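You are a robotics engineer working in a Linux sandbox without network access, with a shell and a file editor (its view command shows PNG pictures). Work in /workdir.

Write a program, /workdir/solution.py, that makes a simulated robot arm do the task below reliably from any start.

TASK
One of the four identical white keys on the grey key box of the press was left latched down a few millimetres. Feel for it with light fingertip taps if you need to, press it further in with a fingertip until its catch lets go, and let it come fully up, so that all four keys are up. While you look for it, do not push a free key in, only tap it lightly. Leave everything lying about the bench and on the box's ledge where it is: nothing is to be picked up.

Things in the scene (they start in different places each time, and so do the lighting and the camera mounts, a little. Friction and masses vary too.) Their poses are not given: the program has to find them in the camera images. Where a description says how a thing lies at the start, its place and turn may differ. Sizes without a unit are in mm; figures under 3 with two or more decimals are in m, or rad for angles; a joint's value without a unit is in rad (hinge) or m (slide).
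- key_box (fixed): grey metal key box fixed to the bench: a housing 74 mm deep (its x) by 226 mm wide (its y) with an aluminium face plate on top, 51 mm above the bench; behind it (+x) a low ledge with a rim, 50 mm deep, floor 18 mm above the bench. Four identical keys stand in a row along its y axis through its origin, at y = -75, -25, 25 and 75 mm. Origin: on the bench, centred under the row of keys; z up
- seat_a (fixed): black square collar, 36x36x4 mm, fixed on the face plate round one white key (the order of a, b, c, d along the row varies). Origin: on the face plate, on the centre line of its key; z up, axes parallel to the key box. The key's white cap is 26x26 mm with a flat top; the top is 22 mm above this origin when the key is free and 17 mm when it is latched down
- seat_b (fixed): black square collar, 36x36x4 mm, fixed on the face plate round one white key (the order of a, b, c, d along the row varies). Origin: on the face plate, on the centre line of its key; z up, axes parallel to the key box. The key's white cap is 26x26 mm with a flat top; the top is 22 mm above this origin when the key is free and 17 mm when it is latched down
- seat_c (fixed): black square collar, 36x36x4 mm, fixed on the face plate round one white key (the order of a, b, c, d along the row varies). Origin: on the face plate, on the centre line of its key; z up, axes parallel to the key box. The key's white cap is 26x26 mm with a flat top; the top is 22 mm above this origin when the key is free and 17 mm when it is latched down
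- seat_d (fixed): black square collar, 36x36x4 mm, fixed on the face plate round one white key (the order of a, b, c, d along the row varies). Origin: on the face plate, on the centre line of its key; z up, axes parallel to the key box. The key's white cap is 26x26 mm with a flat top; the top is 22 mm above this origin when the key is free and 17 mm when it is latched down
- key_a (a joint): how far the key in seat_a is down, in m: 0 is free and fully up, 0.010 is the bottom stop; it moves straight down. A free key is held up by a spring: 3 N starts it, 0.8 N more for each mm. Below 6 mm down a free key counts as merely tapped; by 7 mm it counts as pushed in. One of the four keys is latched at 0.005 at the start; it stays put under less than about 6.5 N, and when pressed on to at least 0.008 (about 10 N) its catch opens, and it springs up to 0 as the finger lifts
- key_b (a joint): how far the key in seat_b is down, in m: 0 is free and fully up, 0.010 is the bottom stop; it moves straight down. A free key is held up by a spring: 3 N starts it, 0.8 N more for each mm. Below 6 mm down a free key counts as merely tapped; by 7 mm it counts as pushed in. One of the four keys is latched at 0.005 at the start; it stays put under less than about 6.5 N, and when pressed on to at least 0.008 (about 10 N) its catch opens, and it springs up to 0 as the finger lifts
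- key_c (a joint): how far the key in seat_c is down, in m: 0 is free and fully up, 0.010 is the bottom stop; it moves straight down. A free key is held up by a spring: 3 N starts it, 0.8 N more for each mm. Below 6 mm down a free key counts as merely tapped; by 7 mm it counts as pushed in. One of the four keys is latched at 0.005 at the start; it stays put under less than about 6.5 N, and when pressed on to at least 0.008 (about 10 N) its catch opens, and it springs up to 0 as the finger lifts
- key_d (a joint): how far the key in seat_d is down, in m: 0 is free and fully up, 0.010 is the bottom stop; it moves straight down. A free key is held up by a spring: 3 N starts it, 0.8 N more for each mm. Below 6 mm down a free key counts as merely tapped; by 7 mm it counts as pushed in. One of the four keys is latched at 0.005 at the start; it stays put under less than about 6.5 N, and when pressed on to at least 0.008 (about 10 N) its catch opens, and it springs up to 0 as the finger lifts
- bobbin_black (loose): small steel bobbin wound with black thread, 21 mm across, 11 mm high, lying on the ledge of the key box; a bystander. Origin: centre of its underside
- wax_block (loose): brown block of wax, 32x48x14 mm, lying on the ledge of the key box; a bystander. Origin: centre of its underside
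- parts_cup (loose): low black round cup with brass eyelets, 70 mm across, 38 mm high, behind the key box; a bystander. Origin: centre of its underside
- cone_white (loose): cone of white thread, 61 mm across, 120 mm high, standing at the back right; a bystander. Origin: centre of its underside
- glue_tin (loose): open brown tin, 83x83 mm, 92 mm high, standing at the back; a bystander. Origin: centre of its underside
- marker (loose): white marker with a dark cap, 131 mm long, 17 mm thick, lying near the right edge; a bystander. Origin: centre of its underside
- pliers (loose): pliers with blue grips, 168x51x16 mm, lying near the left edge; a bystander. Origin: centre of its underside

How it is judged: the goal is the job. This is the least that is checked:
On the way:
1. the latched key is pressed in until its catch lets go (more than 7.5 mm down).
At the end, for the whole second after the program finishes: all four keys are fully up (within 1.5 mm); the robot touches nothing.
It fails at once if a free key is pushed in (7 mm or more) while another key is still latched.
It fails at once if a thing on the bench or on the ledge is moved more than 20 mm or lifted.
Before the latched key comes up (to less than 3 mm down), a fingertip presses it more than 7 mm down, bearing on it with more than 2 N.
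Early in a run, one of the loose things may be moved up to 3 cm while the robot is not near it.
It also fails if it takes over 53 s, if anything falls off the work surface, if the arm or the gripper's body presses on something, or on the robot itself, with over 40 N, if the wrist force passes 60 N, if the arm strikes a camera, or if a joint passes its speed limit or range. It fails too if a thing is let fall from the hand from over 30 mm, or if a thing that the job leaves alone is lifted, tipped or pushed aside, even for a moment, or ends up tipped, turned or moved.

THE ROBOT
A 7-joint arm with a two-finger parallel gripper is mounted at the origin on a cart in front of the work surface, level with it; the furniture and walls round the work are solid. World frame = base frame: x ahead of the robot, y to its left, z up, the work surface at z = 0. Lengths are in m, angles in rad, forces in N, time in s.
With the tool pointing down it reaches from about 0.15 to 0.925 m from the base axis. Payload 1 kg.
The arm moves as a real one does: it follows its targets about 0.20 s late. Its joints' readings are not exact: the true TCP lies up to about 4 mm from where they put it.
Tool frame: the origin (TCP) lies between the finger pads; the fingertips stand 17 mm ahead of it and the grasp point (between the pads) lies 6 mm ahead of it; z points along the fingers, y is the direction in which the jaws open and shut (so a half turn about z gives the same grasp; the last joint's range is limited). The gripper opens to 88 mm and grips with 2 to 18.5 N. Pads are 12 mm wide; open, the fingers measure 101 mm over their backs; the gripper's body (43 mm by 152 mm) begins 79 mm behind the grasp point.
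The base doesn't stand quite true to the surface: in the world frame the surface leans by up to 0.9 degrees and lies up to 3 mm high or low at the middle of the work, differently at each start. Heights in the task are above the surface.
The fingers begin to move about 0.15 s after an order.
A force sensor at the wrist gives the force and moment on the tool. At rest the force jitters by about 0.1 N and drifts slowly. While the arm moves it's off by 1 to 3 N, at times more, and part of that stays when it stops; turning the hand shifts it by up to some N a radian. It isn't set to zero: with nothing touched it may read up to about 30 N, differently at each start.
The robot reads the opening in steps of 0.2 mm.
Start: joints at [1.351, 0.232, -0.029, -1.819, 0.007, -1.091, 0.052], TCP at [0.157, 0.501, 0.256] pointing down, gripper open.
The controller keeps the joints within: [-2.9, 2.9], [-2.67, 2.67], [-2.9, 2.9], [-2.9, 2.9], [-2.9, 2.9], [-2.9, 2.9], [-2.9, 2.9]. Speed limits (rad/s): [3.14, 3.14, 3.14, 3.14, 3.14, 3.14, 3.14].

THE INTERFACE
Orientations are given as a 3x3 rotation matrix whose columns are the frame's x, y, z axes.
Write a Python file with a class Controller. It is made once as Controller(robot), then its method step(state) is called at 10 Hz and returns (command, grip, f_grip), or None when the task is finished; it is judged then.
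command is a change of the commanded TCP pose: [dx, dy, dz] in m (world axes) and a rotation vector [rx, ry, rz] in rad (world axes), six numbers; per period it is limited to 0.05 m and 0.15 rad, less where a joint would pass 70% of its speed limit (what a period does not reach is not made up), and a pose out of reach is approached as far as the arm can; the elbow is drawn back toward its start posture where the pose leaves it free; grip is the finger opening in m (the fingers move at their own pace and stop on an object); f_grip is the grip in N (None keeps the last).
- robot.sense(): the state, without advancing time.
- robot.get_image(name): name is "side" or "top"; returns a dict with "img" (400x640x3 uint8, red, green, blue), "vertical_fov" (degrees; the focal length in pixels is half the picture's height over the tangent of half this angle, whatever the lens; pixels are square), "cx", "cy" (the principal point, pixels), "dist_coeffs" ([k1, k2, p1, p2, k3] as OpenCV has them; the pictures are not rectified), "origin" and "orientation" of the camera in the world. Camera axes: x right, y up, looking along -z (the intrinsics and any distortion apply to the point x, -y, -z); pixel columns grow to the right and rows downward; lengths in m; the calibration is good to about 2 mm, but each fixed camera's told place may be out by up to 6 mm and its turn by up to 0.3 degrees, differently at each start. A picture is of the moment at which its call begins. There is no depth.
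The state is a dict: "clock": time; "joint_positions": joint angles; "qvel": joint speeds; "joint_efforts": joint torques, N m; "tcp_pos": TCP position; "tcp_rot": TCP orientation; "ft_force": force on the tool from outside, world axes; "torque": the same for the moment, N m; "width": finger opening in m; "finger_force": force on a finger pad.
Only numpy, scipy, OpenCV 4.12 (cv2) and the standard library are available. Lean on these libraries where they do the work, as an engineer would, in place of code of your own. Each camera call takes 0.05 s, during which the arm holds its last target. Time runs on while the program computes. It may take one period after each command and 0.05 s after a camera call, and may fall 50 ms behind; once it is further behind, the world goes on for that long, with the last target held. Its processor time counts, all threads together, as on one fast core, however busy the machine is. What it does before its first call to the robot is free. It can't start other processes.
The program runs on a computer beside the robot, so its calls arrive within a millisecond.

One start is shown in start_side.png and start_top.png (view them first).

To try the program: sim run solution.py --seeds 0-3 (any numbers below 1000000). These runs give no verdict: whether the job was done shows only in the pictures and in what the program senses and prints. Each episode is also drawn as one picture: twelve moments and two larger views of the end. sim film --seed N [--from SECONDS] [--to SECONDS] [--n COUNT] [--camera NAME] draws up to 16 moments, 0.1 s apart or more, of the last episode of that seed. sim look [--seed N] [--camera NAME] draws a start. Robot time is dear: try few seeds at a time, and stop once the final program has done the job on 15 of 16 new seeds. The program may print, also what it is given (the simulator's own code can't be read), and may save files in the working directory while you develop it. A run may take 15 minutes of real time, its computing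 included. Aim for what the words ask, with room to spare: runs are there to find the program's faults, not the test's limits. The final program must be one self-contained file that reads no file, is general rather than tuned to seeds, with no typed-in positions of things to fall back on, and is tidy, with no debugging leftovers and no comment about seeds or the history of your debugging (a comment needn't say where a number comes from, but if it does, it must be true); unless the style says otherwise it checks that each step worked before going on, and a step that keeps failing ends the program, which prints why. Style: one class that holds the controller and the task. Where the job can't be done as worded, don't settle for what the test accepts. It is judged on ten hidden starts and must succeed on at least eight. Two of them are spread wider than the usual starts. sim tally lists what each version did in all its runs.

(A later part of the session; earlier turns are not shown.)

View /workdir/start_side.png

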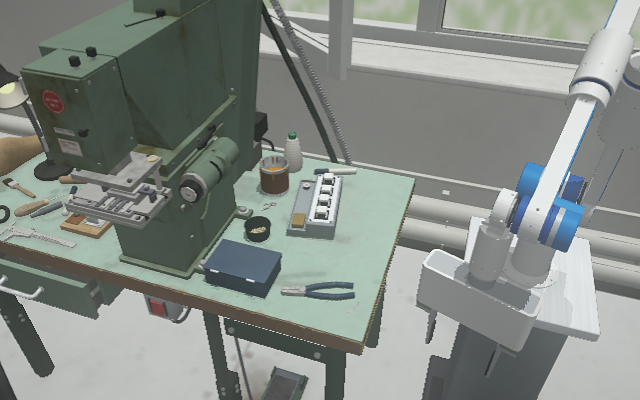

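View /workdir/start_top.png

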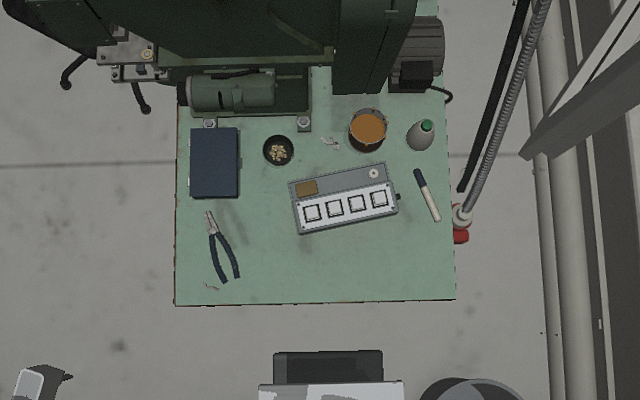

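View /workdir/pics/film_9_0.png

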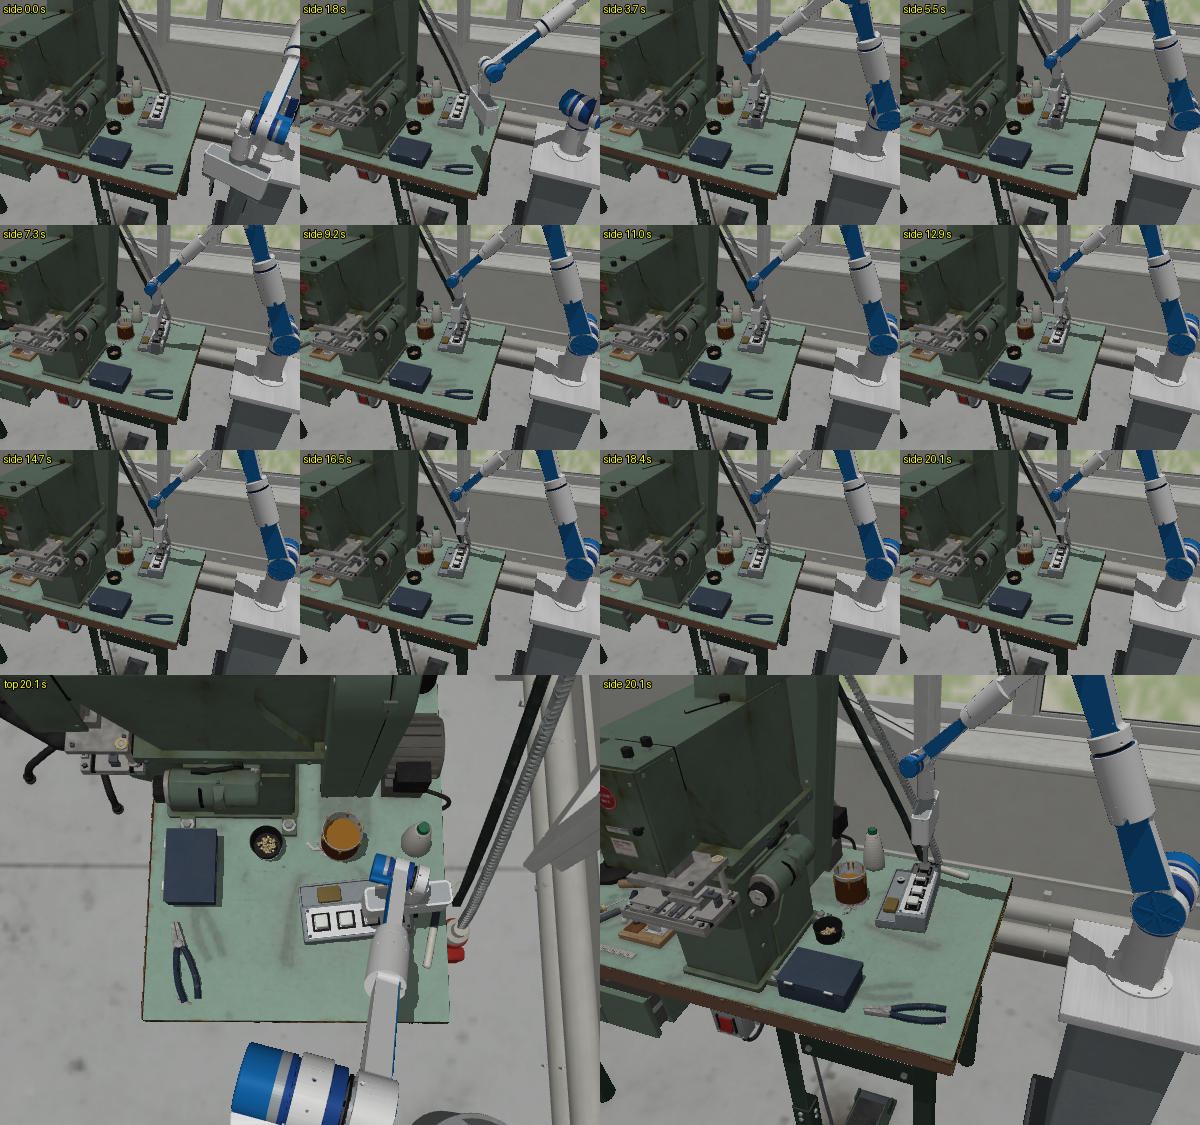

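```bash
cd /workdir; cat > solution.py <<'E'
"""Release the latched key of the key box.

The two cameras locate the row of keys. The shut fingertips tap each key to measure the
height of its top, press the one low key to its stop, and tap it again to check that it
has come up. Lengths are in m, angles in rad, forces in N, times in s.
"""
import cv2
import numpy as np
from scipy.optimize import least_squares
from scipy.spatial.transform import Rotation

# The key box, in its own frame.
KEY_Y = np.array([0.075, 0.025, -0.025, -0.075])
PLATE_Z = 0.051
COLLAR_Z = 0.055
KEY_TOP_Z = 0.073
LATCH_DEPTH = 0.005
SQUARE = np.array([[-1, -1], [-1, 1], [1, 1], [1, -1]])

# Vision.
MIN_MATCH = 0.55        # least correlation between a picture and the model of the box
CAMERA_SIGMA = 2.0      # pixels of calibration error
BENCH_SIGMA = 0.002     # error in the height of the bench

# Motion.
PERIOD = 0.1
TIP_AHEAD = 0.017       # from the TCP to the fingertips
PEAK_SPEED = 0.35
PEAK_ACCELERATION = 0.6
PEAK_TURN_RATE = 1.0
MAX_WRIST_TWIST = 2.2
ARRIVED = 0.0015
BUMP_FORCE = 20.0
GRIP_FORCE = 10.0
CLEAR_Z = 0.16          # fingertip height that clears everything loose on the bench
DEADLINE = 50.0

# Touch.
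HEIGHT_DOUBT = 0.014    # how far the first key top may be from where it is expected
HOVER_GAP = 0.006
TAP_SPEED = 0.006
TAP_FORCE = 1.6
LEVEL_TOLERANCE = 0.0015
TAP_SIGMA = 0.0004      # scatter of a measured height
SLOPE_SIGMA = 0.01      # lean of the row
PRESS_SPEED = 0.005
PRESS_FORCES = (13.0, 17.0, 21.0)   # one for each attempt
PRESS_REACH = 0.014     # target below the latched top: key travel plus the arm's give
TRIES = 3


class Controller:
    """The task is a generator that yields one change of pose for each control period.

    A step that cannot be completed raises RuntimeError with the reason.
    """

    def __init__(self, robot):
        self.robot = robot
        self.state = robot.sense()
        self.target = self.tip()
        self.target_rot = Rotation.from_matrix(self.state["tcp_rot"])
        self.keys = None                        # world x, y of each key
        self.tops = np.full(len(KEY_Y), np.nan)  # fingertip height on touching each key
        self.script = self.run()

    def step(self, state):
        self.state = state
        command = next(self.script, None)
        return None if command is None else (command, 0.0, GRIP_FORCE)

    # ---------------------------------------------------------------- task

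    def run(self):
        try:
            centre, yaw = self.locate_box()
            self.keys = centre[:2] + np.outer(KEY_Y, [-np.sin(yaw), np.cos(yaw)])
            yield from self.approach(centre, yaw)
            key, free_top = yield from self.find_latched_key()
            yield from self.release(key, free_top)
            print("Done: all four keys are up.")
        except RuntimeError as reason:
            print(f"Stopped: {reason}.")
        yield from self.glide([*self.target[:2], max(self.target[2], CLEAR_Z)])
        yield from self.hold(0.4)

    def approach(self, centre, yaw):
        """Come over the row with the gripper's body across it, so within the box's ends."""
        hand_yaw = yaw + np.pi / 2
        if hand_yaw - np.arctan2(centre[1], centre[0]) > MAX_WRIST_TWIST:
            hand_yaw -= np.pi
        pointing_down = Rotation.from_euler("xz", [np.pi, hand_yaw])
        yield from self.move([*self.keys[0], CLEAR_Z], pointing_down)
        if self.state["width"] > 0.003:
            raise RuntimeError("the fingers did not shut")

    def find_latched_key(self):
        """Tap the keys; return the latched one and the height its top has when free."""
        for _ in range(TRIES):
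            for key in range(len(KEY_Y)):
                yield from self.tap(key)
            print(f"Key tops at {np.round(self.tops * 1000, 1)} mm.")
            if np.isfinite(self.tops).all():
                key = int(np.argmin(self.tops))
                raised = self.tops.copy()
                raised[key] += LATCH_DEPTH
                level = self.row_level(raised)
                if np.abs(raised - level).max() < LEVEL_TOLERANCE:
                    return key, level[key]
            self.tops[:] = np.nan
        raise RuntimeError("the taps did not show three level keys and one latched key")

    @staticmethod
    def row_level(tops):
        """Heights on the gently leaning line that fits the four tops best."""
        slope = KEY_Y @ tops / (KEY_Y @ KEY_Y + (TAP_SIGMA / SLOPE_SIGMA) ** 2)
        return tops.mean() + slope * KEY_Y

    def release(self, key, free_top):
        """Press the latched key, harder each time, until a tap finds it fully up."""
        for force in PRESS_FORCES:
            yield from self.press(key, free_top - LATCH_DEPTH, force)
            yield from self.tap(key)
            depth = free_top - self.tops[key]
            print(f"Key {key + 1} is now {depth * 1000:.1f} mm down.")
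            if abs(depth) < LEVEL_TOLERANCE:
                return
        raise RuntimeError("the latched key did not come up")

    # ---------------------------------------------------------------- touch

    def hover_z(self):
        """A fingertip height that clears every key, from the tops measured so far."""
        known = self.tops[np.isfinite(self.tops)]
        if len(known) == 0:
            return KEY_TOP_Z + HEIGHT_DOUBT
        if len(known) == 1:     # it may be the latched one
            return known[0] + LATCH_DEPTH + HOVER_GAP
        return known.max() + HOVER_GAP

    def tap(self, key):
        """Record the height of a key's top, and lift off at once."""
        self.tops[key], _ = yield from self.touch(key)
        yield from self.lift()

    def press(self, key, latched_top, force):
        """Press a key with the given force, but only if it is met at the latched height."""
        top, unloaded = yield from self.touch(key)
        if abs(top - latched_top) < LATCH_DEPTH / 2:
            while self.force_z() - unloaded < force and self.target[2] > top - PRESS_REACH:
                yield self.sink(PRESS_SPEED)
            yield from self.hold(0.3)
            print(f"Pressed key {key + 1} a further {(top - self.tip()[2]) * 1000:.1f} mm "
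                  f"with {self.force_z() - unloaded:.1f} N.")
        yield from self.move([*self.keys[key], self.hover_z()])

    def touch(self, key):
        """Sink onto a key; return its height (NaN if not felt) and the unloaded force.

        The unloaded force is a running median, as the sensor drifts while the arm moves.
        """
        yield from self.move([*self.keys[key], self.hover_z()])
        readings = []
        for command in self.hold(0.3):
            yield command
            readings.append(self.force_z())
        while self.target[2] > KEY_TOP_Z - LATCH_DEPTH - HEIGHT_DOUBT:
            unloaded = np.median(readings[-9:])
            yield self.sink(TAP_SPEED)
            if self.force_z() - unloaded > TAP_FORCE:
                top = self.tip()[2]
                yield from self.hold(PERIOD)
                if self.force_z() - unloaded > TAP_FORCE:   # contact lasts, noise does not
                    return top, unloaded
            readings.append(self.force_z())
        return np.nan, np.nan

    def lift(self):
        """Take the load off the key in one period, then rise clear of all the keys."""
        yield self.command([*self.target[:2], self.tip()[2] + HOVER_GAP / 2])
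        yield from self.glide([*self.target[:2], self.hover_z()])

    # ---------------------------------------------------------------- motion

    def tip(self):
        return self.state["tcp_pos"] + TIP_AHEAD * self.state["tcp_rot"][:, 2]

    def force_z(self):
        return self.state["ft_force"][2]

    def check_time(self):
        if self.state["clock"] > DEADLINE:
            raise RuntimeError("out of time")

    def command(self, position, rotation=None):
        """The change of pose that sets a new target for the downward-pointing fingertips."""
        rotation = self.target_rot if rotation is None else rotation
        position = np.array(position)
        change = np.r_[position - self.target, (rotation * self.target_rot.inv()).as_rotvec()]
        self.target, self.target_rot = position, rotation
        return change

    def sink(self, speed):
        self.check_time()
        return self.command(self.target - [0, 0, speed * PERIOD])

    def hold(self, seconds):
        for _ in range(round(seconds / PERIOD)):
            yield self.command(self.target)

    def glide(self, position, rotation=None):
        """Carry the target along a straight line, with a smooth start and stop."""
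        start, start_rot = self.target, self.target_rot
        shift = np.array(position) - start
        turn = np.zeros(3) if rotation is None else (rotation * start_rot.inv()).as_rotvec()
        distance = np.linalg.norm(shift)
        duration = np.pi / 2 * max(distance / PEAK_SPEED,
                                   np.sqrt(2 * distance / PEAK_ACCELERATION),
                                   np.linalg.norm(turn) / PEAK_TURN_RATE)
        for phase in np.linspace(0, np.pi, int(np.ceil(duration / PERIOD)) + 1)[1:]:
            share = (1 - np.cos(phase)) / 2
            yield self.command(start + share * shift,
                               Rotation.from_rotvec(share * turn) * start_rot)

    def move(self, position, rotation=None):
        """Glide to a pose, watching for a bump, and wait until the fingertips are there."""
        start_force = self.state["ft_force"].copy()
        for command in self.glide(position, rotation):
            yield command
            self.check_time()
            change = self.state["ft_force"] - start_force
            if max(np.linalg.norm(change[:2]), change[2]) > BUMP_FORCE:
                raise RuntimeError("the hand bumped into something")
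        for command in self.hold(3.0):
            if np.linalg.norm(self.tip() - self.target) < ARRIVED:
                return
            yield command
            self.check_time()
        raise RuntimeError("the arm did not reach its target")

    # ---------------------------------------------------------------- vision

    def locate_box(self):
        """Return the centre of the row of collars and the yaw of the box."""
        for _ in range(TRIES):
            top, side = self.robot.get_image("top"), self.robot.get_image("side")
            centre, yaw = self.search_row(top)
            yaw = max(yaw + np.radians(np.linspace(-2, 2, 9)),
                      key=lambda angle: self.match_box(top, centre, angle)[0])
            views = [(cam, *self.match_box(cam, centre, yaw)) for cam in (top, side)]
            scores = [score for _, score, _ in views]
            if scores[0] > MIN_MATCH:
                seen = [(cam, pixel) for cam, score, pixel in views if score > MIN_MATCH]
                centre = self.triangulate(seen, centre)
                print(f"Key box at {np.round(centre[:2], 3)} m, yaw {yaw:.2f} rad, "
                      f"match {np.round(scores, 2)}.")
                return centre, yaw
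        raise RuntimeError("the key box was not found in the pictures")

    def triangulate(self, seen, guess):
        """The point near collar height that agrees best with the (camera, pixel) pairs."""
        def misfit(point):
            errors = [self.project(cam, point)[0] - pixel for cam, pixel in seen]
            return np.r_[np.ravel(errors) / CAMERA_SIGMA, (point[2] - COLLAR_Z) / BENCH_SIGMA]
        return least_squares(misfit, guess).x

    def search_row(self, cam):
        """Search a plan view of the arm's reach for four dark square rings in a row."""
        cell, half = 0.002, 50
        xs, ys = np.arange(0.15, 0.95, cell), np.arange(-0.45, 0.45, cell)
        grid = np.stack(np.meshgrid(xs, ys, [COLLAR_Z], indexing="ij"), axis=-1)
        pixels = self.project(cam, grid).reshape(len(xs), len(ys), 2).astype(np.float32)
        plan = cv2.remap(self.grey(cam), pixels, None, cv2.INTER_LINEAR,
                         borderMode=cv2.BORDER_REPLICATE)
        lines = cv2.morphologyEx(plan, cv2.MORPH_BLACKHAT, np.ones((5, 5), np.uint8))
        lines = cv2.GaussianBlur(lines, (0, 0), 1)
        u, v = np.mgrid[-half:half + 1, -half:half + 1] * cell
        found = []
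        for yaw in np.radians(np.arange(-90, 90, 2)):
            x, y = u * np.cos(yaw) + v * np.sin(yaw), v * np.cos(yaw) - u * np.sin(yaw)
            from_key = np.maximum(abs(x), abs(y[..., None] - KEY_Y).min(axis=-1))
            rings = np.exp(-0.5 * ((from_key - 0.0165) / 0.0025) ** 2).astype(np.float32)
            scores = cv2.matchTemplate(lines, rings, cv2.TM_CCOEFF_NORMED)
            _, score, _, (col, row) = cv2.minMaxLoc(scores)
            found.append((score, xs[row + half], ys[col + half], yaw))
        _, x, y, yaw = max(found)
        return np.array([x, y, COLLAR_Z]), yaw

    def match_box(self, cam, centre, yaw):
        """Slide a drawing of the box over a picture; return the score and the centre's pixel."""
        margin, zoom = 9, 9
        face = np.c_[SQUARE * [0.035, 0.111], np.full(4, PLATE_Z)]
        outline = self.project(cam, self.box_to_world(face, centre, yaw))
        x, y, w, h = cv2.boundingRect(outline.astype(np.float32))
        mask = np.zeros((h, w), np.uint8)
        cv2.fillConvexPoly(mask, np.round(outline - (x, y)).astype(np.int32), 1)
        drawing = self.draw_box(cam, centre, yaw, (x, y, w, h))
        window = cv2.getRectSubPix(self.grey(cam), (w + 2 * margin, h + 2 * margin),
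                                   (x + (w - 1) / 2, y + (h - 1) / 2))
        scores = cv2.matchTemplate(window, drawing, cv2.TM_CCOEFF_NORMED, mask=mask)
        scores = cv2.resize(np.nan_to_num(scores, posinf=0, neginf=0), None, fx=zoom, fy=zoom,
                            interpolation=cv2.INTER_CUBIC)
        _, score, _, peak = cv2.minMaxLoc(scores)
        shift = (np.array(peak) - zoom // 2) / zoom - margin
        return score, self.project(cam, centre)[0] + shift

    def draw_box(self, cam, centre, yaw, rect):
        """Draw the box in grey as the camera would see it within a rectangle of pixels."""
        left, top, w, h = rect
        zoom = 4
        # Each block: y, half depth, half width, bottom, top, grey of its sides and of its top.
        blocks = [(0, 0.037, 0.113, 0, PLATE_Z - 0.002, 90, 130),
                  (0, 0.031, 0.107, PLATE_Z - 0.002, PLATE_Z, 150, 220)]
        camera_y = (cam["origin"] - centre)[:2] @ [-np.sin(yaw), np.cos(yaw)]
        for y in KEY_Y[np.argsort(-abs(KEY_Y - camera_y))]:     # collar, gap, stem, cap
            blocks += [(y, 0.018, 0.018, PLATE_Z, COLLAR_Z, 30, 40),
                       (y, 0.0145, 0.0145, COLLAR_Z, COLLAR_Z, 120, 120),
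                       (y, 0.010, 0.010, COLLAR_Z, KEY_TOP_Z - 0.011, 60, 60),
                       (y, 0.013, 0.013, KEY_TOP_Z - 0.011, KEY_TOP_Z - 0.001, 160, 230)]
        canvas = np.zeros((h * zoom, w * zoom), np.float32)
        for y, half_x, half_y, low, high, side_grey, top_grey in blocks:
            corners = [[sx * half_x, y + sy * half_y, z] for z in (low, high) for sx, sy in SQUARE]
            pixels = self.project(cam, self.box_to_world(corners, centre, yaw))
            pixels = np.round((pixels - (left, top) + 0.5) * zoom - 0.5).astype(np.int32)
            cv2.fillConvexPoly(canvas, cv2.convexHull(pixels), side_grey)
            cv2.fillConvexPoly(canvas, pixels[4:], top_grey)
        return cv2.resize(canvas, (w, h), interpolation=cv2.INTER_AREA)

    @staticmethod
    def box_to_world(points, centre, yaw):
        return Rotation.from_euler("z", yaw).apply(points) + [centre[0], centre[1], 0]

    @staticmethod
    def grey(cam):
        return cv2.cvtColor(cam["img"], cv2.COLOR_RGB2GRAY).astype(np.float32)

    @staticmethod
    def project(cam, points):
        """Pixel columns and rows of world points."""
        local = (np.reshape(points, (-1, 3)) - cam["origin"]) @ cam["orientation"] * [1, -1, -1]
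        focal = cam["img"].shape[0] / 2 / np.tan(np.radians(cam["vertical_fov"]) / 2)
        matrix = np.array([[focal, 0, cam["cx"]], [0, focal, cam["cy"]], [0, 0, 1]])
        pixels, _ = cv2.projectPoints(local, np.zeros(3), np.zeros(3), matrix,
                                      np.asarray(cam["dist_coeffs"], float))
        return pixels.reshape(-1, 2)
E
sim run solution.py --seeds 0-3
```

```text
seed 0: ran (29.4 s, 0.3 s of it while the program computed)
  peaks (forces smoothed over 0.04 s; joint_speed as a share of its limit): {'wrist_N': 18.98, 'joint_speed': 0.35}
  printed:
    Key box at [ 0.532 -0.093] m, yaw 0.10 rad, match [0.85 0.76].
    Key tops at [76.6 71.3 75.9 75.5] mm.
    Pressed key 2 a further 5.3 mm with 17.5 N.
    Key 2 is now 0.1 mm down.
    Done: all four keys are up.
seed 1: ran (28.92 s, 0.32 s of it while the program computed)
  peaks (forces smoothed over 0.04 s; joint_speed as a share of its limit): {'wrist_N': 18.69, 'joint_speed': 0.31}
  printed:
    Key box at [ 0.433 -0.088] m, yaw -0.24 rad, match [0.88 0.79].
    Key tops at [75.2 75.2 70.6 75.6] mm.
    Pressed key 3 a further 5.2 mm with 17.6 N.
    Key 3 is now 0.1 mm down.
    Done: all four keys are up.
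seed 2: ran (28.78 s, 0.28 s of it while the program computed)
  peaks (forces smoothed over 0.04 s; joint_speed as a share of its limit): {'wrist_N': 19.52, 'joint_speed': 0.46}
  printed:
    Key box at [0.522 0.064] m, yaw 0.68 rad, match [0.9  0.77].
    Key tops at [69.5 74.2 73.9 73.6] mm.
    Pressed key 1 a further 5.4 mm with 18.5 N.
    Key 1 is now -0.0 mm down.
    Done: all four keys are up.
seed 3: ran (29.62 s, 0.33 s of it while the program computed)
  peaks (forces smoothed over 0.04 s; joint_speed as a share of its limit): {'wrist_N': 20.77, 'joint_speed': 0.32}
  printed:
    Key box at [ 0.437 -0.043] m, yaw -0.08 rad, match [0.84 0.81].
    Key tops at [69.9 69.7 69.5 64.2] mm.
    Pressed key 4 a further 5.4 mm with 19.5 N.
    Key 4 is now 0.2 mm down.
    Done: all four keys are up.
seed 0 drawn, picture: /workdir/pics/film_13_0.png
seed 1 drawn, picture: /workdir/pics/film_13_1.png
seed 2 drawn, picture: /workdir/pics/film_13_2.png
seed 3 drawn, picture: /workdir/pics/film_13_3.png
4 run
```

```bash
cd /workdir; sed -i 's/PRESS_FORCES = (13.0, 17.0, 21.0)/PRESS_FORCES = (12.0, 16.0, 20.0)/' solution.py
cp solution.py probe.py; cat >> probe.py <<'E'
Base=Controller
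class Controller(Base):
    def __init__(s,r):
        super().__init__(r); s.h=[]; s.a=r.get_image('side'); s.t=r.get_image('top'); s.shot=None; s.pressing=False
    def step(s,st):
        o=super().step(st); s.h.append((s.tip()[2],s.force_z())); return o
    def tap(s,key):
        s.tops[key],u=yield from s.touch(key); n=len(s.h)
        yield from s.lift()
        h=np.array(s.h[n-1:]); print('  tap',key+1,'depth %.1f force %.1f'%((s.tops[key]-h[:,0].min())*1e3,h[:,1].max()-u))
    def hold(s,t):
        if s.target[2]<np.nanmin(np.r_[s.tops,1])-.004 and np.isfinite(s.tops).all() and s.shot is None: s.shot=s.robot.get_image('side')
        yield from super().hold(t)
    def run(s):
        p,r=s.target,s.target_rot
        yield from super().run()
        yield from s.move(p,r)
        b=s.robot.get_image('side'); t=s.robot.get_image('top')
        c=s.project(b,np.r_[s.keys.mean(0),.07])[0]
        cr=lambda i:cv2.resize(cv2.getRectSubPix(i['img'],(80,80),tuple(np.round(c)+.5)),None,fx=5,fy=5,interpolation=cv2.INTER_CUBIC)
        cv2.imwrite('data/p%d.png'%(b['origin'][0]*1e6),np.hstack([cr(s.a),cr(s.shot),cr(b),cv2.convertScaleAbs(cv2.absdiff(t['img'],s.t['img']),alpha=3)[:,130:530]])[...,::-1])
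E
sim run probe.py --seeds 4-6; python3 -c "
import cv2,glob,numpy as np
cv2.imwrite('t.png',np.vstack([cv2.imread(f) for f in glob.glob('data/p*.png')]))"
```

View /workdir/t.png

View /workdir/pics/film_13_2.png

```text
seed 4: ran (31.75 s, 0.3 s of it while the program computed)
  peaks (forces smoothed over 0.04 s; joint_speed as a share of its limit): {'wrist_N': 19.48, 'joint_speed': 0.31}
  printed:
    Key box at [ 0.497 -0.061] m, yaw -0.10 rad, match [0.87 0.77].
      tap 1 depth 0.8 force 3.8
      tap 2 depth 0.8 force 3.4
      tap 3 depth 0.2 force 7.0
      tap 4 depth 0.6 force 3.0
    Key tops at [77.5 77.7 73.  78.1] mm.
    Pressed key 3 a further 5.2 mm with 18.2 N.
      tap 3 depth 0.5 force 3.2
    Key 3 is now -0.0 mm down.
    Done: all four keys are up.
seed 5: ran (32.69 s, 0.34 s of it while the program computed)
  peaks (forces smoothed over 0.04 s; joint_speed as a share of its limit): {'wrist_N': 18.33, 'joint_speed': 0.4}
  printed:
    Key box at [0.518 0.014] m, yaw 0.42 rad, match [0.85 0.76].
      tap 1 depth 0.6 force 3.2
      tap 2 depth 0.5 force 3.2
      tap 3 depth 0.7 force 3.3
      tap 4 depth 0.1 force 6.9
    Key tops at [74.2 73.7 73.1 67.6] mm.
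    Pressed key 4 a further 5.3 mm with 16.9 N.
      tap 4 depth 0.8 force 3.3
    Key 4 is now 0.2 mm down.
    Done: all four keys are up.
seed 6: ran (31.74 s, 0.29 s of it while the program computed)
  peaks (forces smoothed over 0.04 s; joint_speed as a share of its limit): {'wrist_N': 20.04, 'joint_speed': 0.3}
  printed:
    Key box at [ 0.478 -0.014] m, yaw -0.13 rad, match [0.89 0.84].
      tap 1 depth 0.9 force 3.8
      tap 2 depth 0.8 force 3.6
      tap 3 depth 0.9 force 3.6
      tap 4 depth 0.2 force 7.1
    Key tops at [77.3 77.2 77.1 72.2] mm.
    Pressed key 4 a further 5.3 mm with 18.8 N.
      tap 4 depth 0.8 force 3.4
    Key 4 is now 0.1 mm down.
    Done: all four keys are up.
seed 4 drawn, picture: /workdir/pics/film_16_4.png
seed 5 drawn, picture: /workdir/pics/film_16_5.png
seed 6 drawn, picture: /workdir/pics/film_16_6.png
3 run
```

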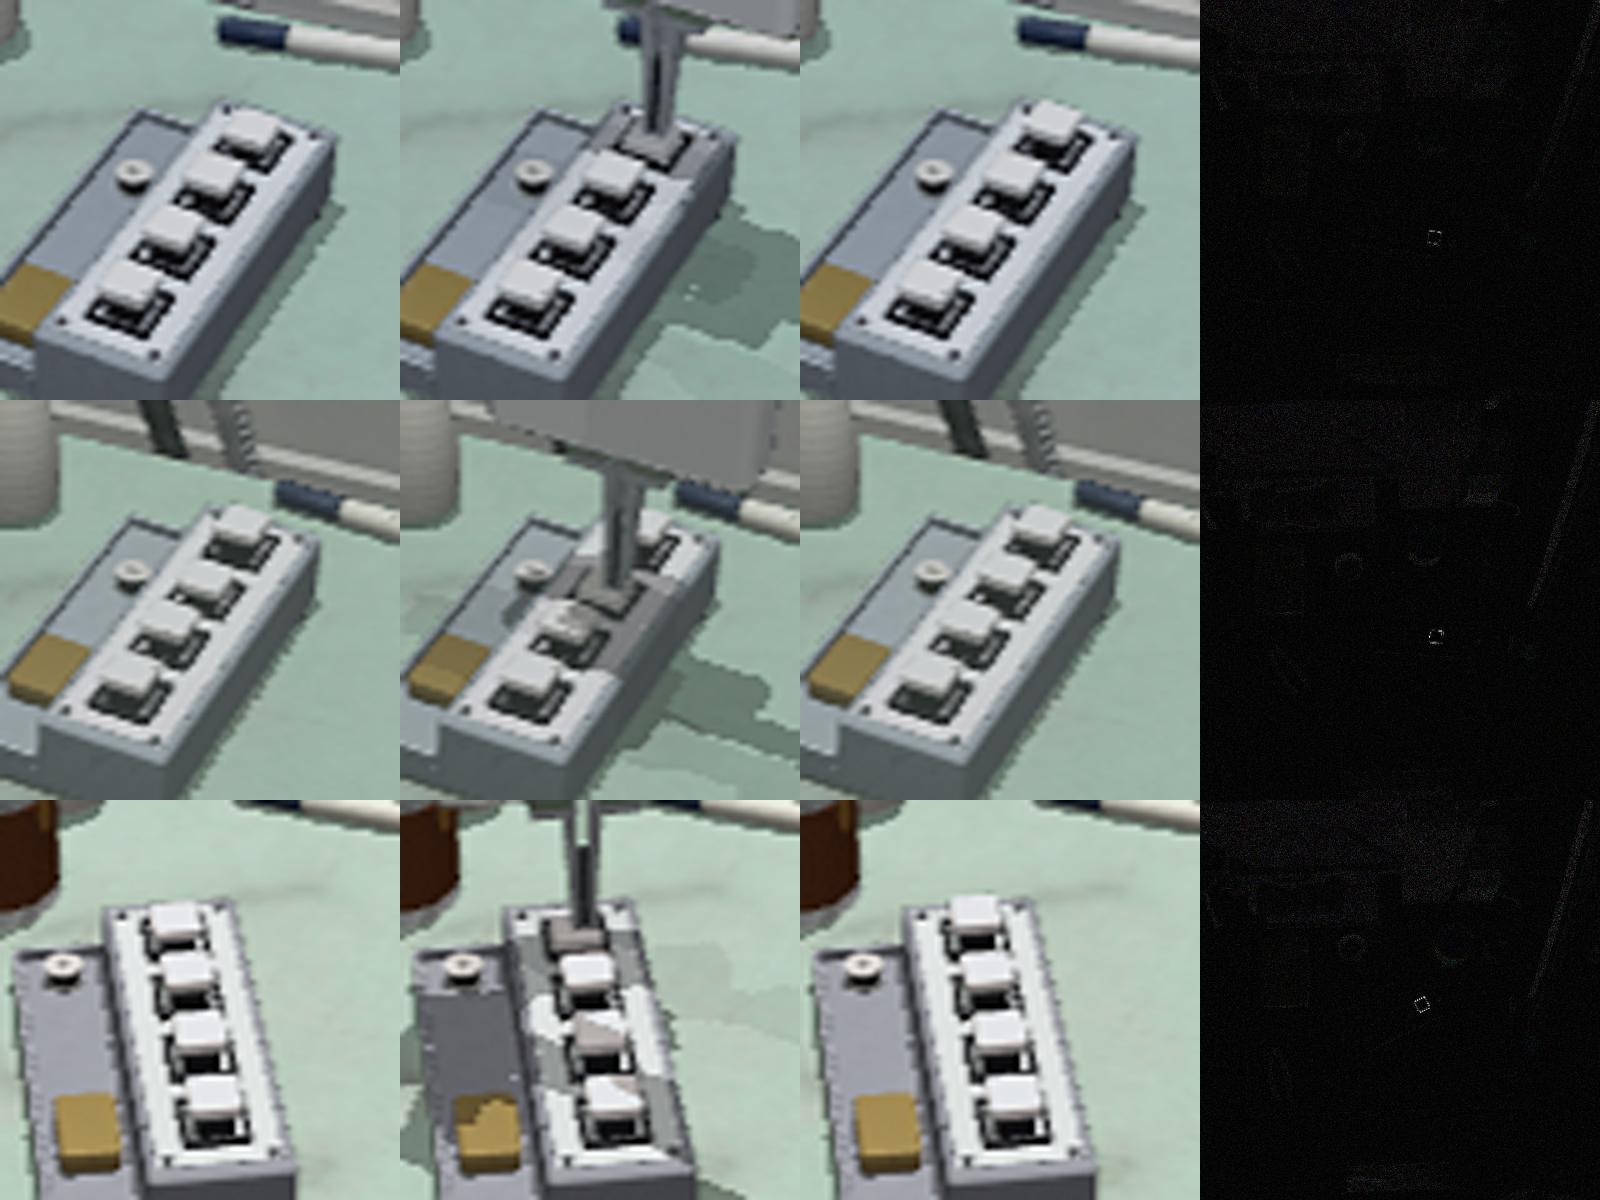

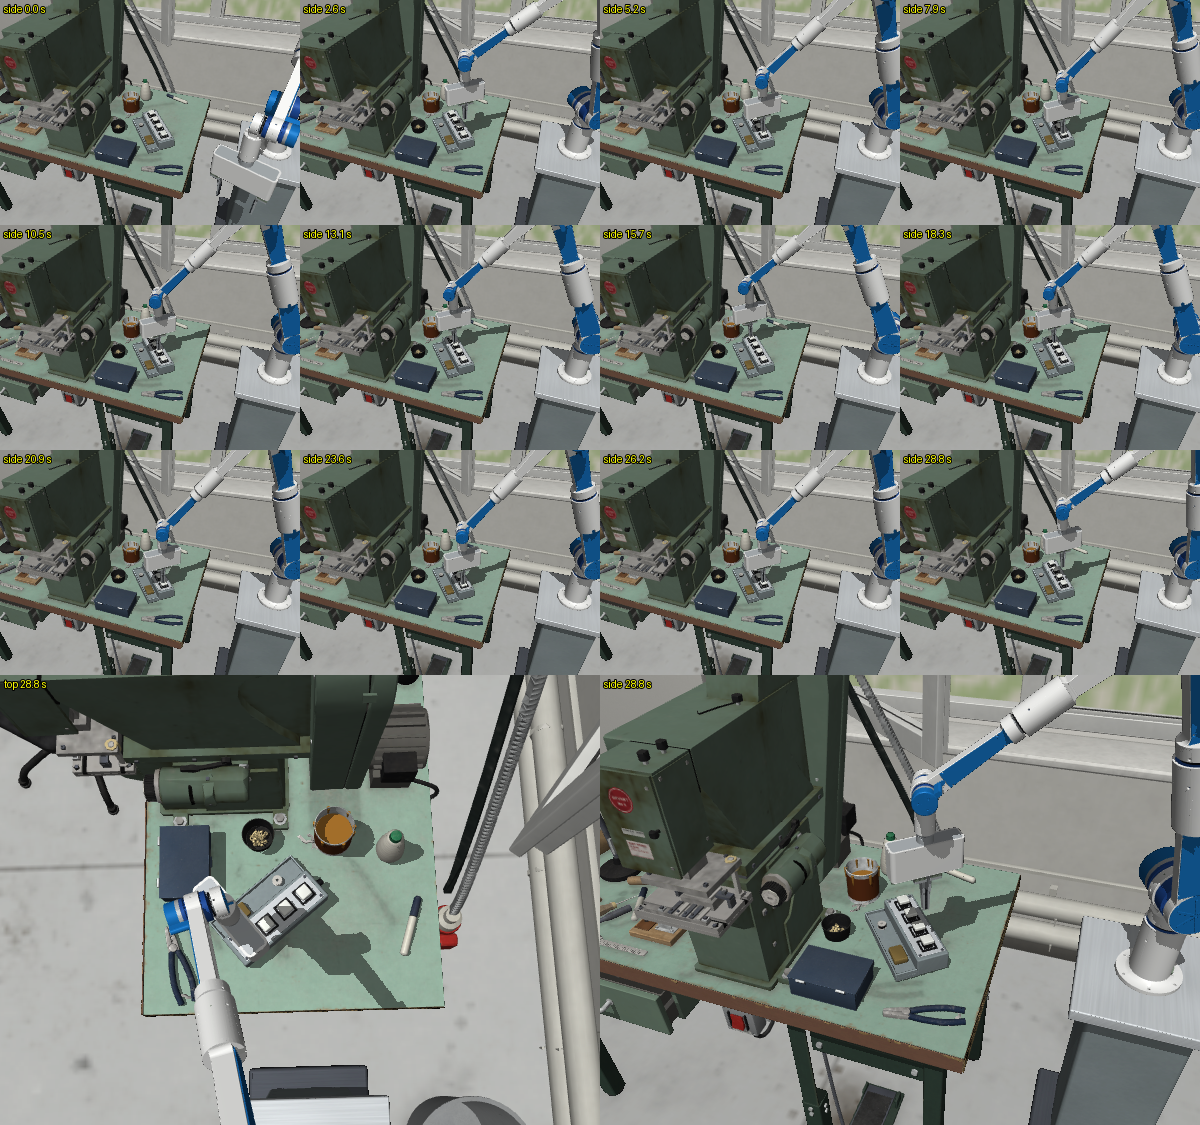

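```bash
cd /workdir; sim run solution.py --seeds 1000-1007 | grep -v drawn
```

```text
seed 1000: ran (29.94 s, 0.34 s of it while the program computed)
  peaks (forces smoothed over 0.04 s; joint_speed as a share of its limit): {'wrist_N': 19.95, 'joint_speed': 0.34}
  printed:
    Key box at [ 0.427 -0.05 ] m, yaw -0.02 rad, match [0.87 0.77].
    Key tops at [70.4 66.1 71.7 72.1] mm.
    Pressed key 2 a further 5.3 mm with 18.9 N.
    Key 2 is now -0.0 mm down.
    Done: all four keys are up.
seed 1001: ran (29.22 s, 0.33 s of it while the program computed)
  peaks (forces smoothed over 0.04 s; joint_speed as a share of its limit): {'wrist_N': 16.88, 'joint_speed': 0.21}
  printed:
    Key box at [ 0.526 -0.046] m, yaw -0.62 rad, match [0.89 0.85].
    Key tops at [67.8 72.6 72.6 72.5] mm.
    Pressed key 1 a further 5.3 mm with 15.6 N.
    Key 1 is now 0.0 mm down.
    Done: all four keys are up.
seed 1002: ran (28.8 s, 0.3 s of it while the program computed)
  peaks (forces smoothed over 0.04 s; joint_speed as a share of its limit): {'wrist_N': 17.98, 'joint_speed': 0.31}
  printed:
    Key box at [0.459 0.016] m, yaw -0.07 rad, match [0.87 0.82].
    Key tops at [69.4 74.7 75.  75.3] mm.
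    Pressed key 1 a further 5.3 mm with 16.9 N.
    Key 1 is now 0.1 mm down.
    Done: all four keys are up.
seed 1003: ran (27.72 s, 0.33 s of it while the program computed)
  peaks (forces smoothed over 0.04 s; joint_speed as a share of its limit): {'wrist_N': 18.08, 'joint_speed': 0.38}
  printed:
    Key box at [0.455 0.105] m, yaw 0.29 rad, match [0.88 0.8 ].
    Key tops at [70.4 74.9 74.8 74.4] mm.
    Pressed key 1 a further 5.3 mm with 17.3 N.
    Key 1 is now -0.1 mm down.
    Done: all four keys are up.
seed 1004: ran (28.37 s, 0.27 s of it while the program computed)
  peaks (forces smoothed over 0.04 s; joint_speed as a share of its limit): {'wrist_N': 16.75, 'joint_speed': 0.31}
  printed:
    Key box at [0.542 0.04 ] m, yaw 0.03 rad, match [0.85 0.8 ].
    Key tops at [69.  73.5 73.  72.7] mm.
    Pressed key 1 a further 5.3 mm with 15.6 N.
    Key 1 is now -0.1 mm down.
    Done: all four keys are up.
seed 1005: ran (29.57 s, 0.37 s of it while the program computed)
  peaks (forces smoothed over 0.04 s; joint_speed as a share of its limit): {'wrist_N': 19.63, 'joint_speed': 0.3}
  printed:
    Key box at [ 0.439 -0.03 ] m, yaw -0.19 rad, match [0.86 0.78].
    Key tops at [72.7 67.5 72.  71.5] mm.
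    Pressed key 2 a further 5.2 mm with 18.5 N.
    Key 2 is now -0.2 mm down.
    Done: all four keys are up.
seed 1006: ran (28.82 s, 0.33 s of it while the program computed)
  peaks (forces smoothed over 0.04 s; joint_speed as a share of its limit): {'wrist_N': 18.84, 'joint_speed': 0.29}
  printed:
    Key box at [ 0.45 -0.09] m, yaw -0.29 rad, match [0.88 0.79].
    Key tops at [68.5 72.8 72.2 71.5] mm.
    Pressed key 1 a further 5.3 mm with 17.9 N.
    Key 1 is now -0.1 mm down.
    Done: all four keys are up.
seed 1007: ran (28.06 s, 0.26 s of it while the program computed)
  peaks (forces smoothed over 0.04 s; joint_speed as a share of its limit): {'wrist_N': 18.51, 'joint_speed': 0.33}
  printed:
    Key box at [0.44  0.091] m, yaw 0.02 rad, match [0.86 0.78].
    Key tops at [70.5 70.9 66.2 71.2] mm.
    Pressed key 3 a further 5.3 mm with 17.6 N.
    Key 3 is now 0.1 mm down.
    Done: all four keys are up.
8 run
```

```bash
cd /workdir; sim run solution.py --seeds 1008-1015 | grep -v drawn; sim tally; python3 -c "
import cv2,glob,numpy as np
I=[cv2.imread(f)[740:1040,110:490] for f in sorted(glob.glob('pics/film_*_10??.png'),key=lambda f:f[-8:])]
cv2.imwrite('t.png',np.vstack([np.hstack(I[i:i+4]) for i in range(0,16,4)]))"
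```

View /workdir/t.png

```text
seed 1008: ran (30.05 s, 0.35 s of it while the program computed)
  peaks (forces smoothed over 0.04 s; joint_speed as a share of its limit): {'wrist_N': 19.12, 'joint_speed': 0.27}
  printed:
    Key box at [ 0.506 -0.084] m, yaw -0.35 rad, match [0.87 0.84].
    Key tops at [75.8 70.4 74.6 74. ] mm.
    Pressed key 2 a further 5.3 mm with 17.9 N.
    Key 2 is now -0.0 mm down.
    Done: all four keys are up.
seed 1009: ran (28.23 s, 0.33 s of it while the program computed)
  peaks (forces smoothed over 0.04 s; joint_speed as a share of its limit): {'wrist_N': 17.39, 'joint_speed': 0.33}
  printed:
    Key box at [ 0.516 -0.034] m, yaw 0.07 rad, match [0.86 0.81].
    Key tops at [68.8 73.4 72.9 72.4] mm.
    Pressed key 1 a further 5.3 mm with 16.6 N.
    Key 1 is now 0.0 mm down.
    Done: all four keys are up.
seed 1010: ran (27.17 s, 0.28 s of it while the program computed)
  peaks (forces smoothed over 0.04 s; joint_speed as a share of its limit): {'wrist_N': 21.42, 'joint_speed': 0.36}
  printed:
    Key box at [0.425 0.031] m, yaw 0.15 rad, match [0.88 0.75].
    Key tops at [70.3 75.  75.  74.7] mm.
    Pressed key 1 a further 5.3 mm with 20.5 N.
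    Key 1 is now 0.0 mm down.
    Done: all four keys are up.
seed 1011: ran (29.87 s, 0.38 s of it while the program computed)
  peaks (forces smoothed over 0.04 s; joint_speed as a share of its limit): {'wrist_N': 17.24, 'joint_speed': 0.23}
  printed:
    Key box at [ 0.504 -0.059] m, yaw -0.52 rad, match [0.88 0.77].
    Key tops at [75.  69.7 74.3 73.9] mm.
    Pressed key 2 a further 5.3 mm with 15.9 N.
    Key 2 is now 0.1 mm down.
    Done: all four keys are up.
seed 1012: ran (29.0 s, 0.3 s of it while the program computed)
  peaks (forces smoothed over 0.04 s; joint_speed as a share of its limit): {'wrist_N': 18.92, 'joint_speed': 0.23}
  printed:
    Key box at [ 0.489 -0.074] m, yaw -0.57 rad, match [0.89 0.8 ].
    Key tops at [76.9 72.4 77.6 78.1] mm.
    Pressed key 2 a further 5.3 mm with 17.7 N.
    Key 2 is now -0.1 mm down.
    Done: all four keys are up.
seed 1013: ran (28.42 s, 0.32 s of it while the program computed)
  peaks (forces smoothed over 0.04 s; joint_speed as a share of its limit): {'wrist_N': 19.8, 'joint_speed': 0.39}
  printed:
    Key box at [ 0.476 -0.017] m, yaw 0.34 rad, match [0.88 0.75].
    Key tops at [68.2 72.6 72.  71.5] mm.
    Pressed key 1 a further 5.3 mm with 18.9 N.
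    Key 1 is now -0.0 mm down.
    Done: all four keys are up.
seed 1014: ran (29.57 s, 0.28 s of it while the program computed)
  peaks (forces smoothed over 0.04 s; joint_speed as a share of its limit): {'wrist_N': 18.24, 'joint_speed': 0.35}
  printed:
    Key box at [ 0.517 -0.04 ] m, yaw 0.17 rad, match [0.86 0.74].
    Key tops at [71.8 67.2 72.5 73. ] mm.
    Pressed key 2 a further 5.3 mm with 17.2 N.
    Key 2 is now 0.0 mm down.
    Done: all four keys are up.
seed 1015: ran (28.05 s, 0.35 s of it while the program computed)
  peaks (forces smoothed over 0.04 s; joint_speed as a share of its limit): {'wrist_N': 19.52, 'joint_speed': 0.32}
  printed:
    Key box at [0.459 0.055] m, yaw -0.02 rad, match [0.86 0.8 ].
    Key tops at [74.9 74.5 74.2 68.8] mm.
    Pressed key 4 a further 5.4 mm with 18.2 N.
    Key 4 is now 0.2 mm down.
    Done: all four keys are up.
8 run
version 1, grab.py: 8 runs, on seeds 0-7; peak wrist force 0 N, highest fall 0 mm, largest shift of a thing to be left alone 0 mm
version 2, exp.py: 1 runs, on seeds 0; peak wrist force 8 N, highest fall 0 mm, largest shift of a thing to be left alone 0 mm
version 3, solution.py: 4 runs, on seeds 0-3; peak wrist force 21 N, highest fall 0 mm, largest shift of a thing to be left alone 0 mm
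version 4, probe.py: 3 runs, on seeds 4-6; peak wrist force 20 N, highest fall 0 mm, largest shift of a thing to be left alone 0 mm
version 5, solution.py as it stands: 16 runs, on seeds 1000-1015; peak wrist force 21 N, highest fall 0 mm, largest shift of a thing to be left alone 0 mm
```

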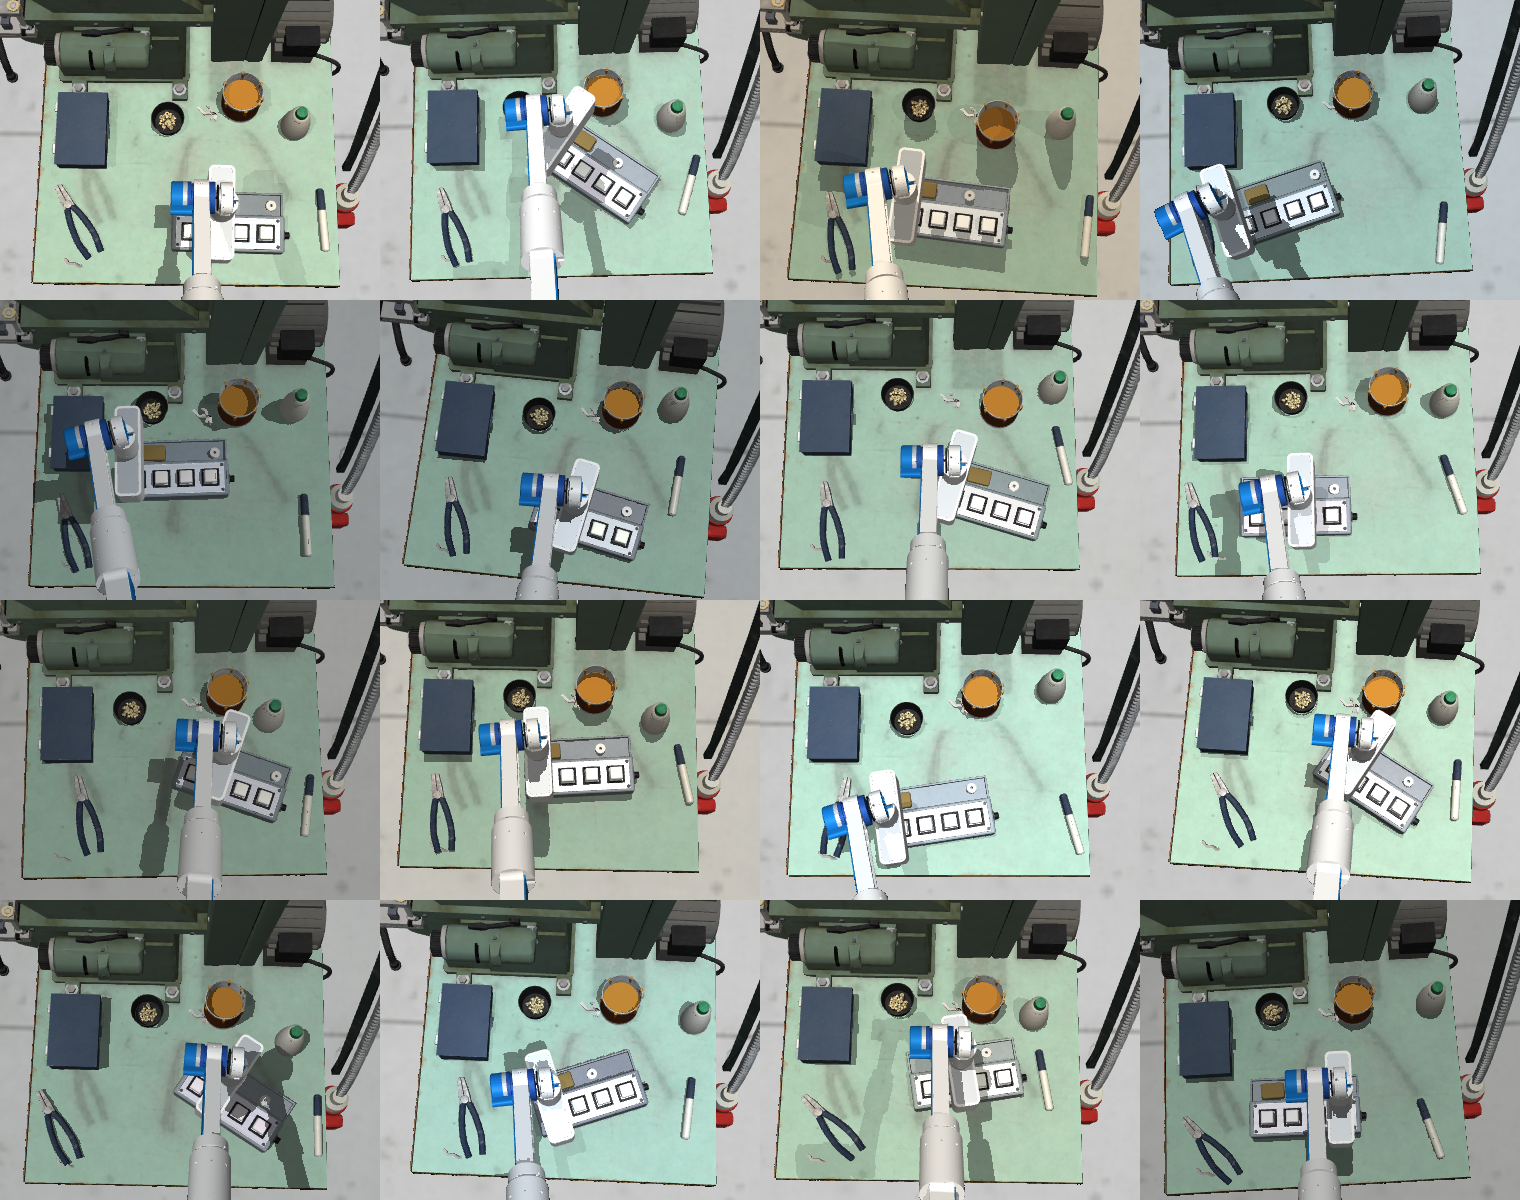

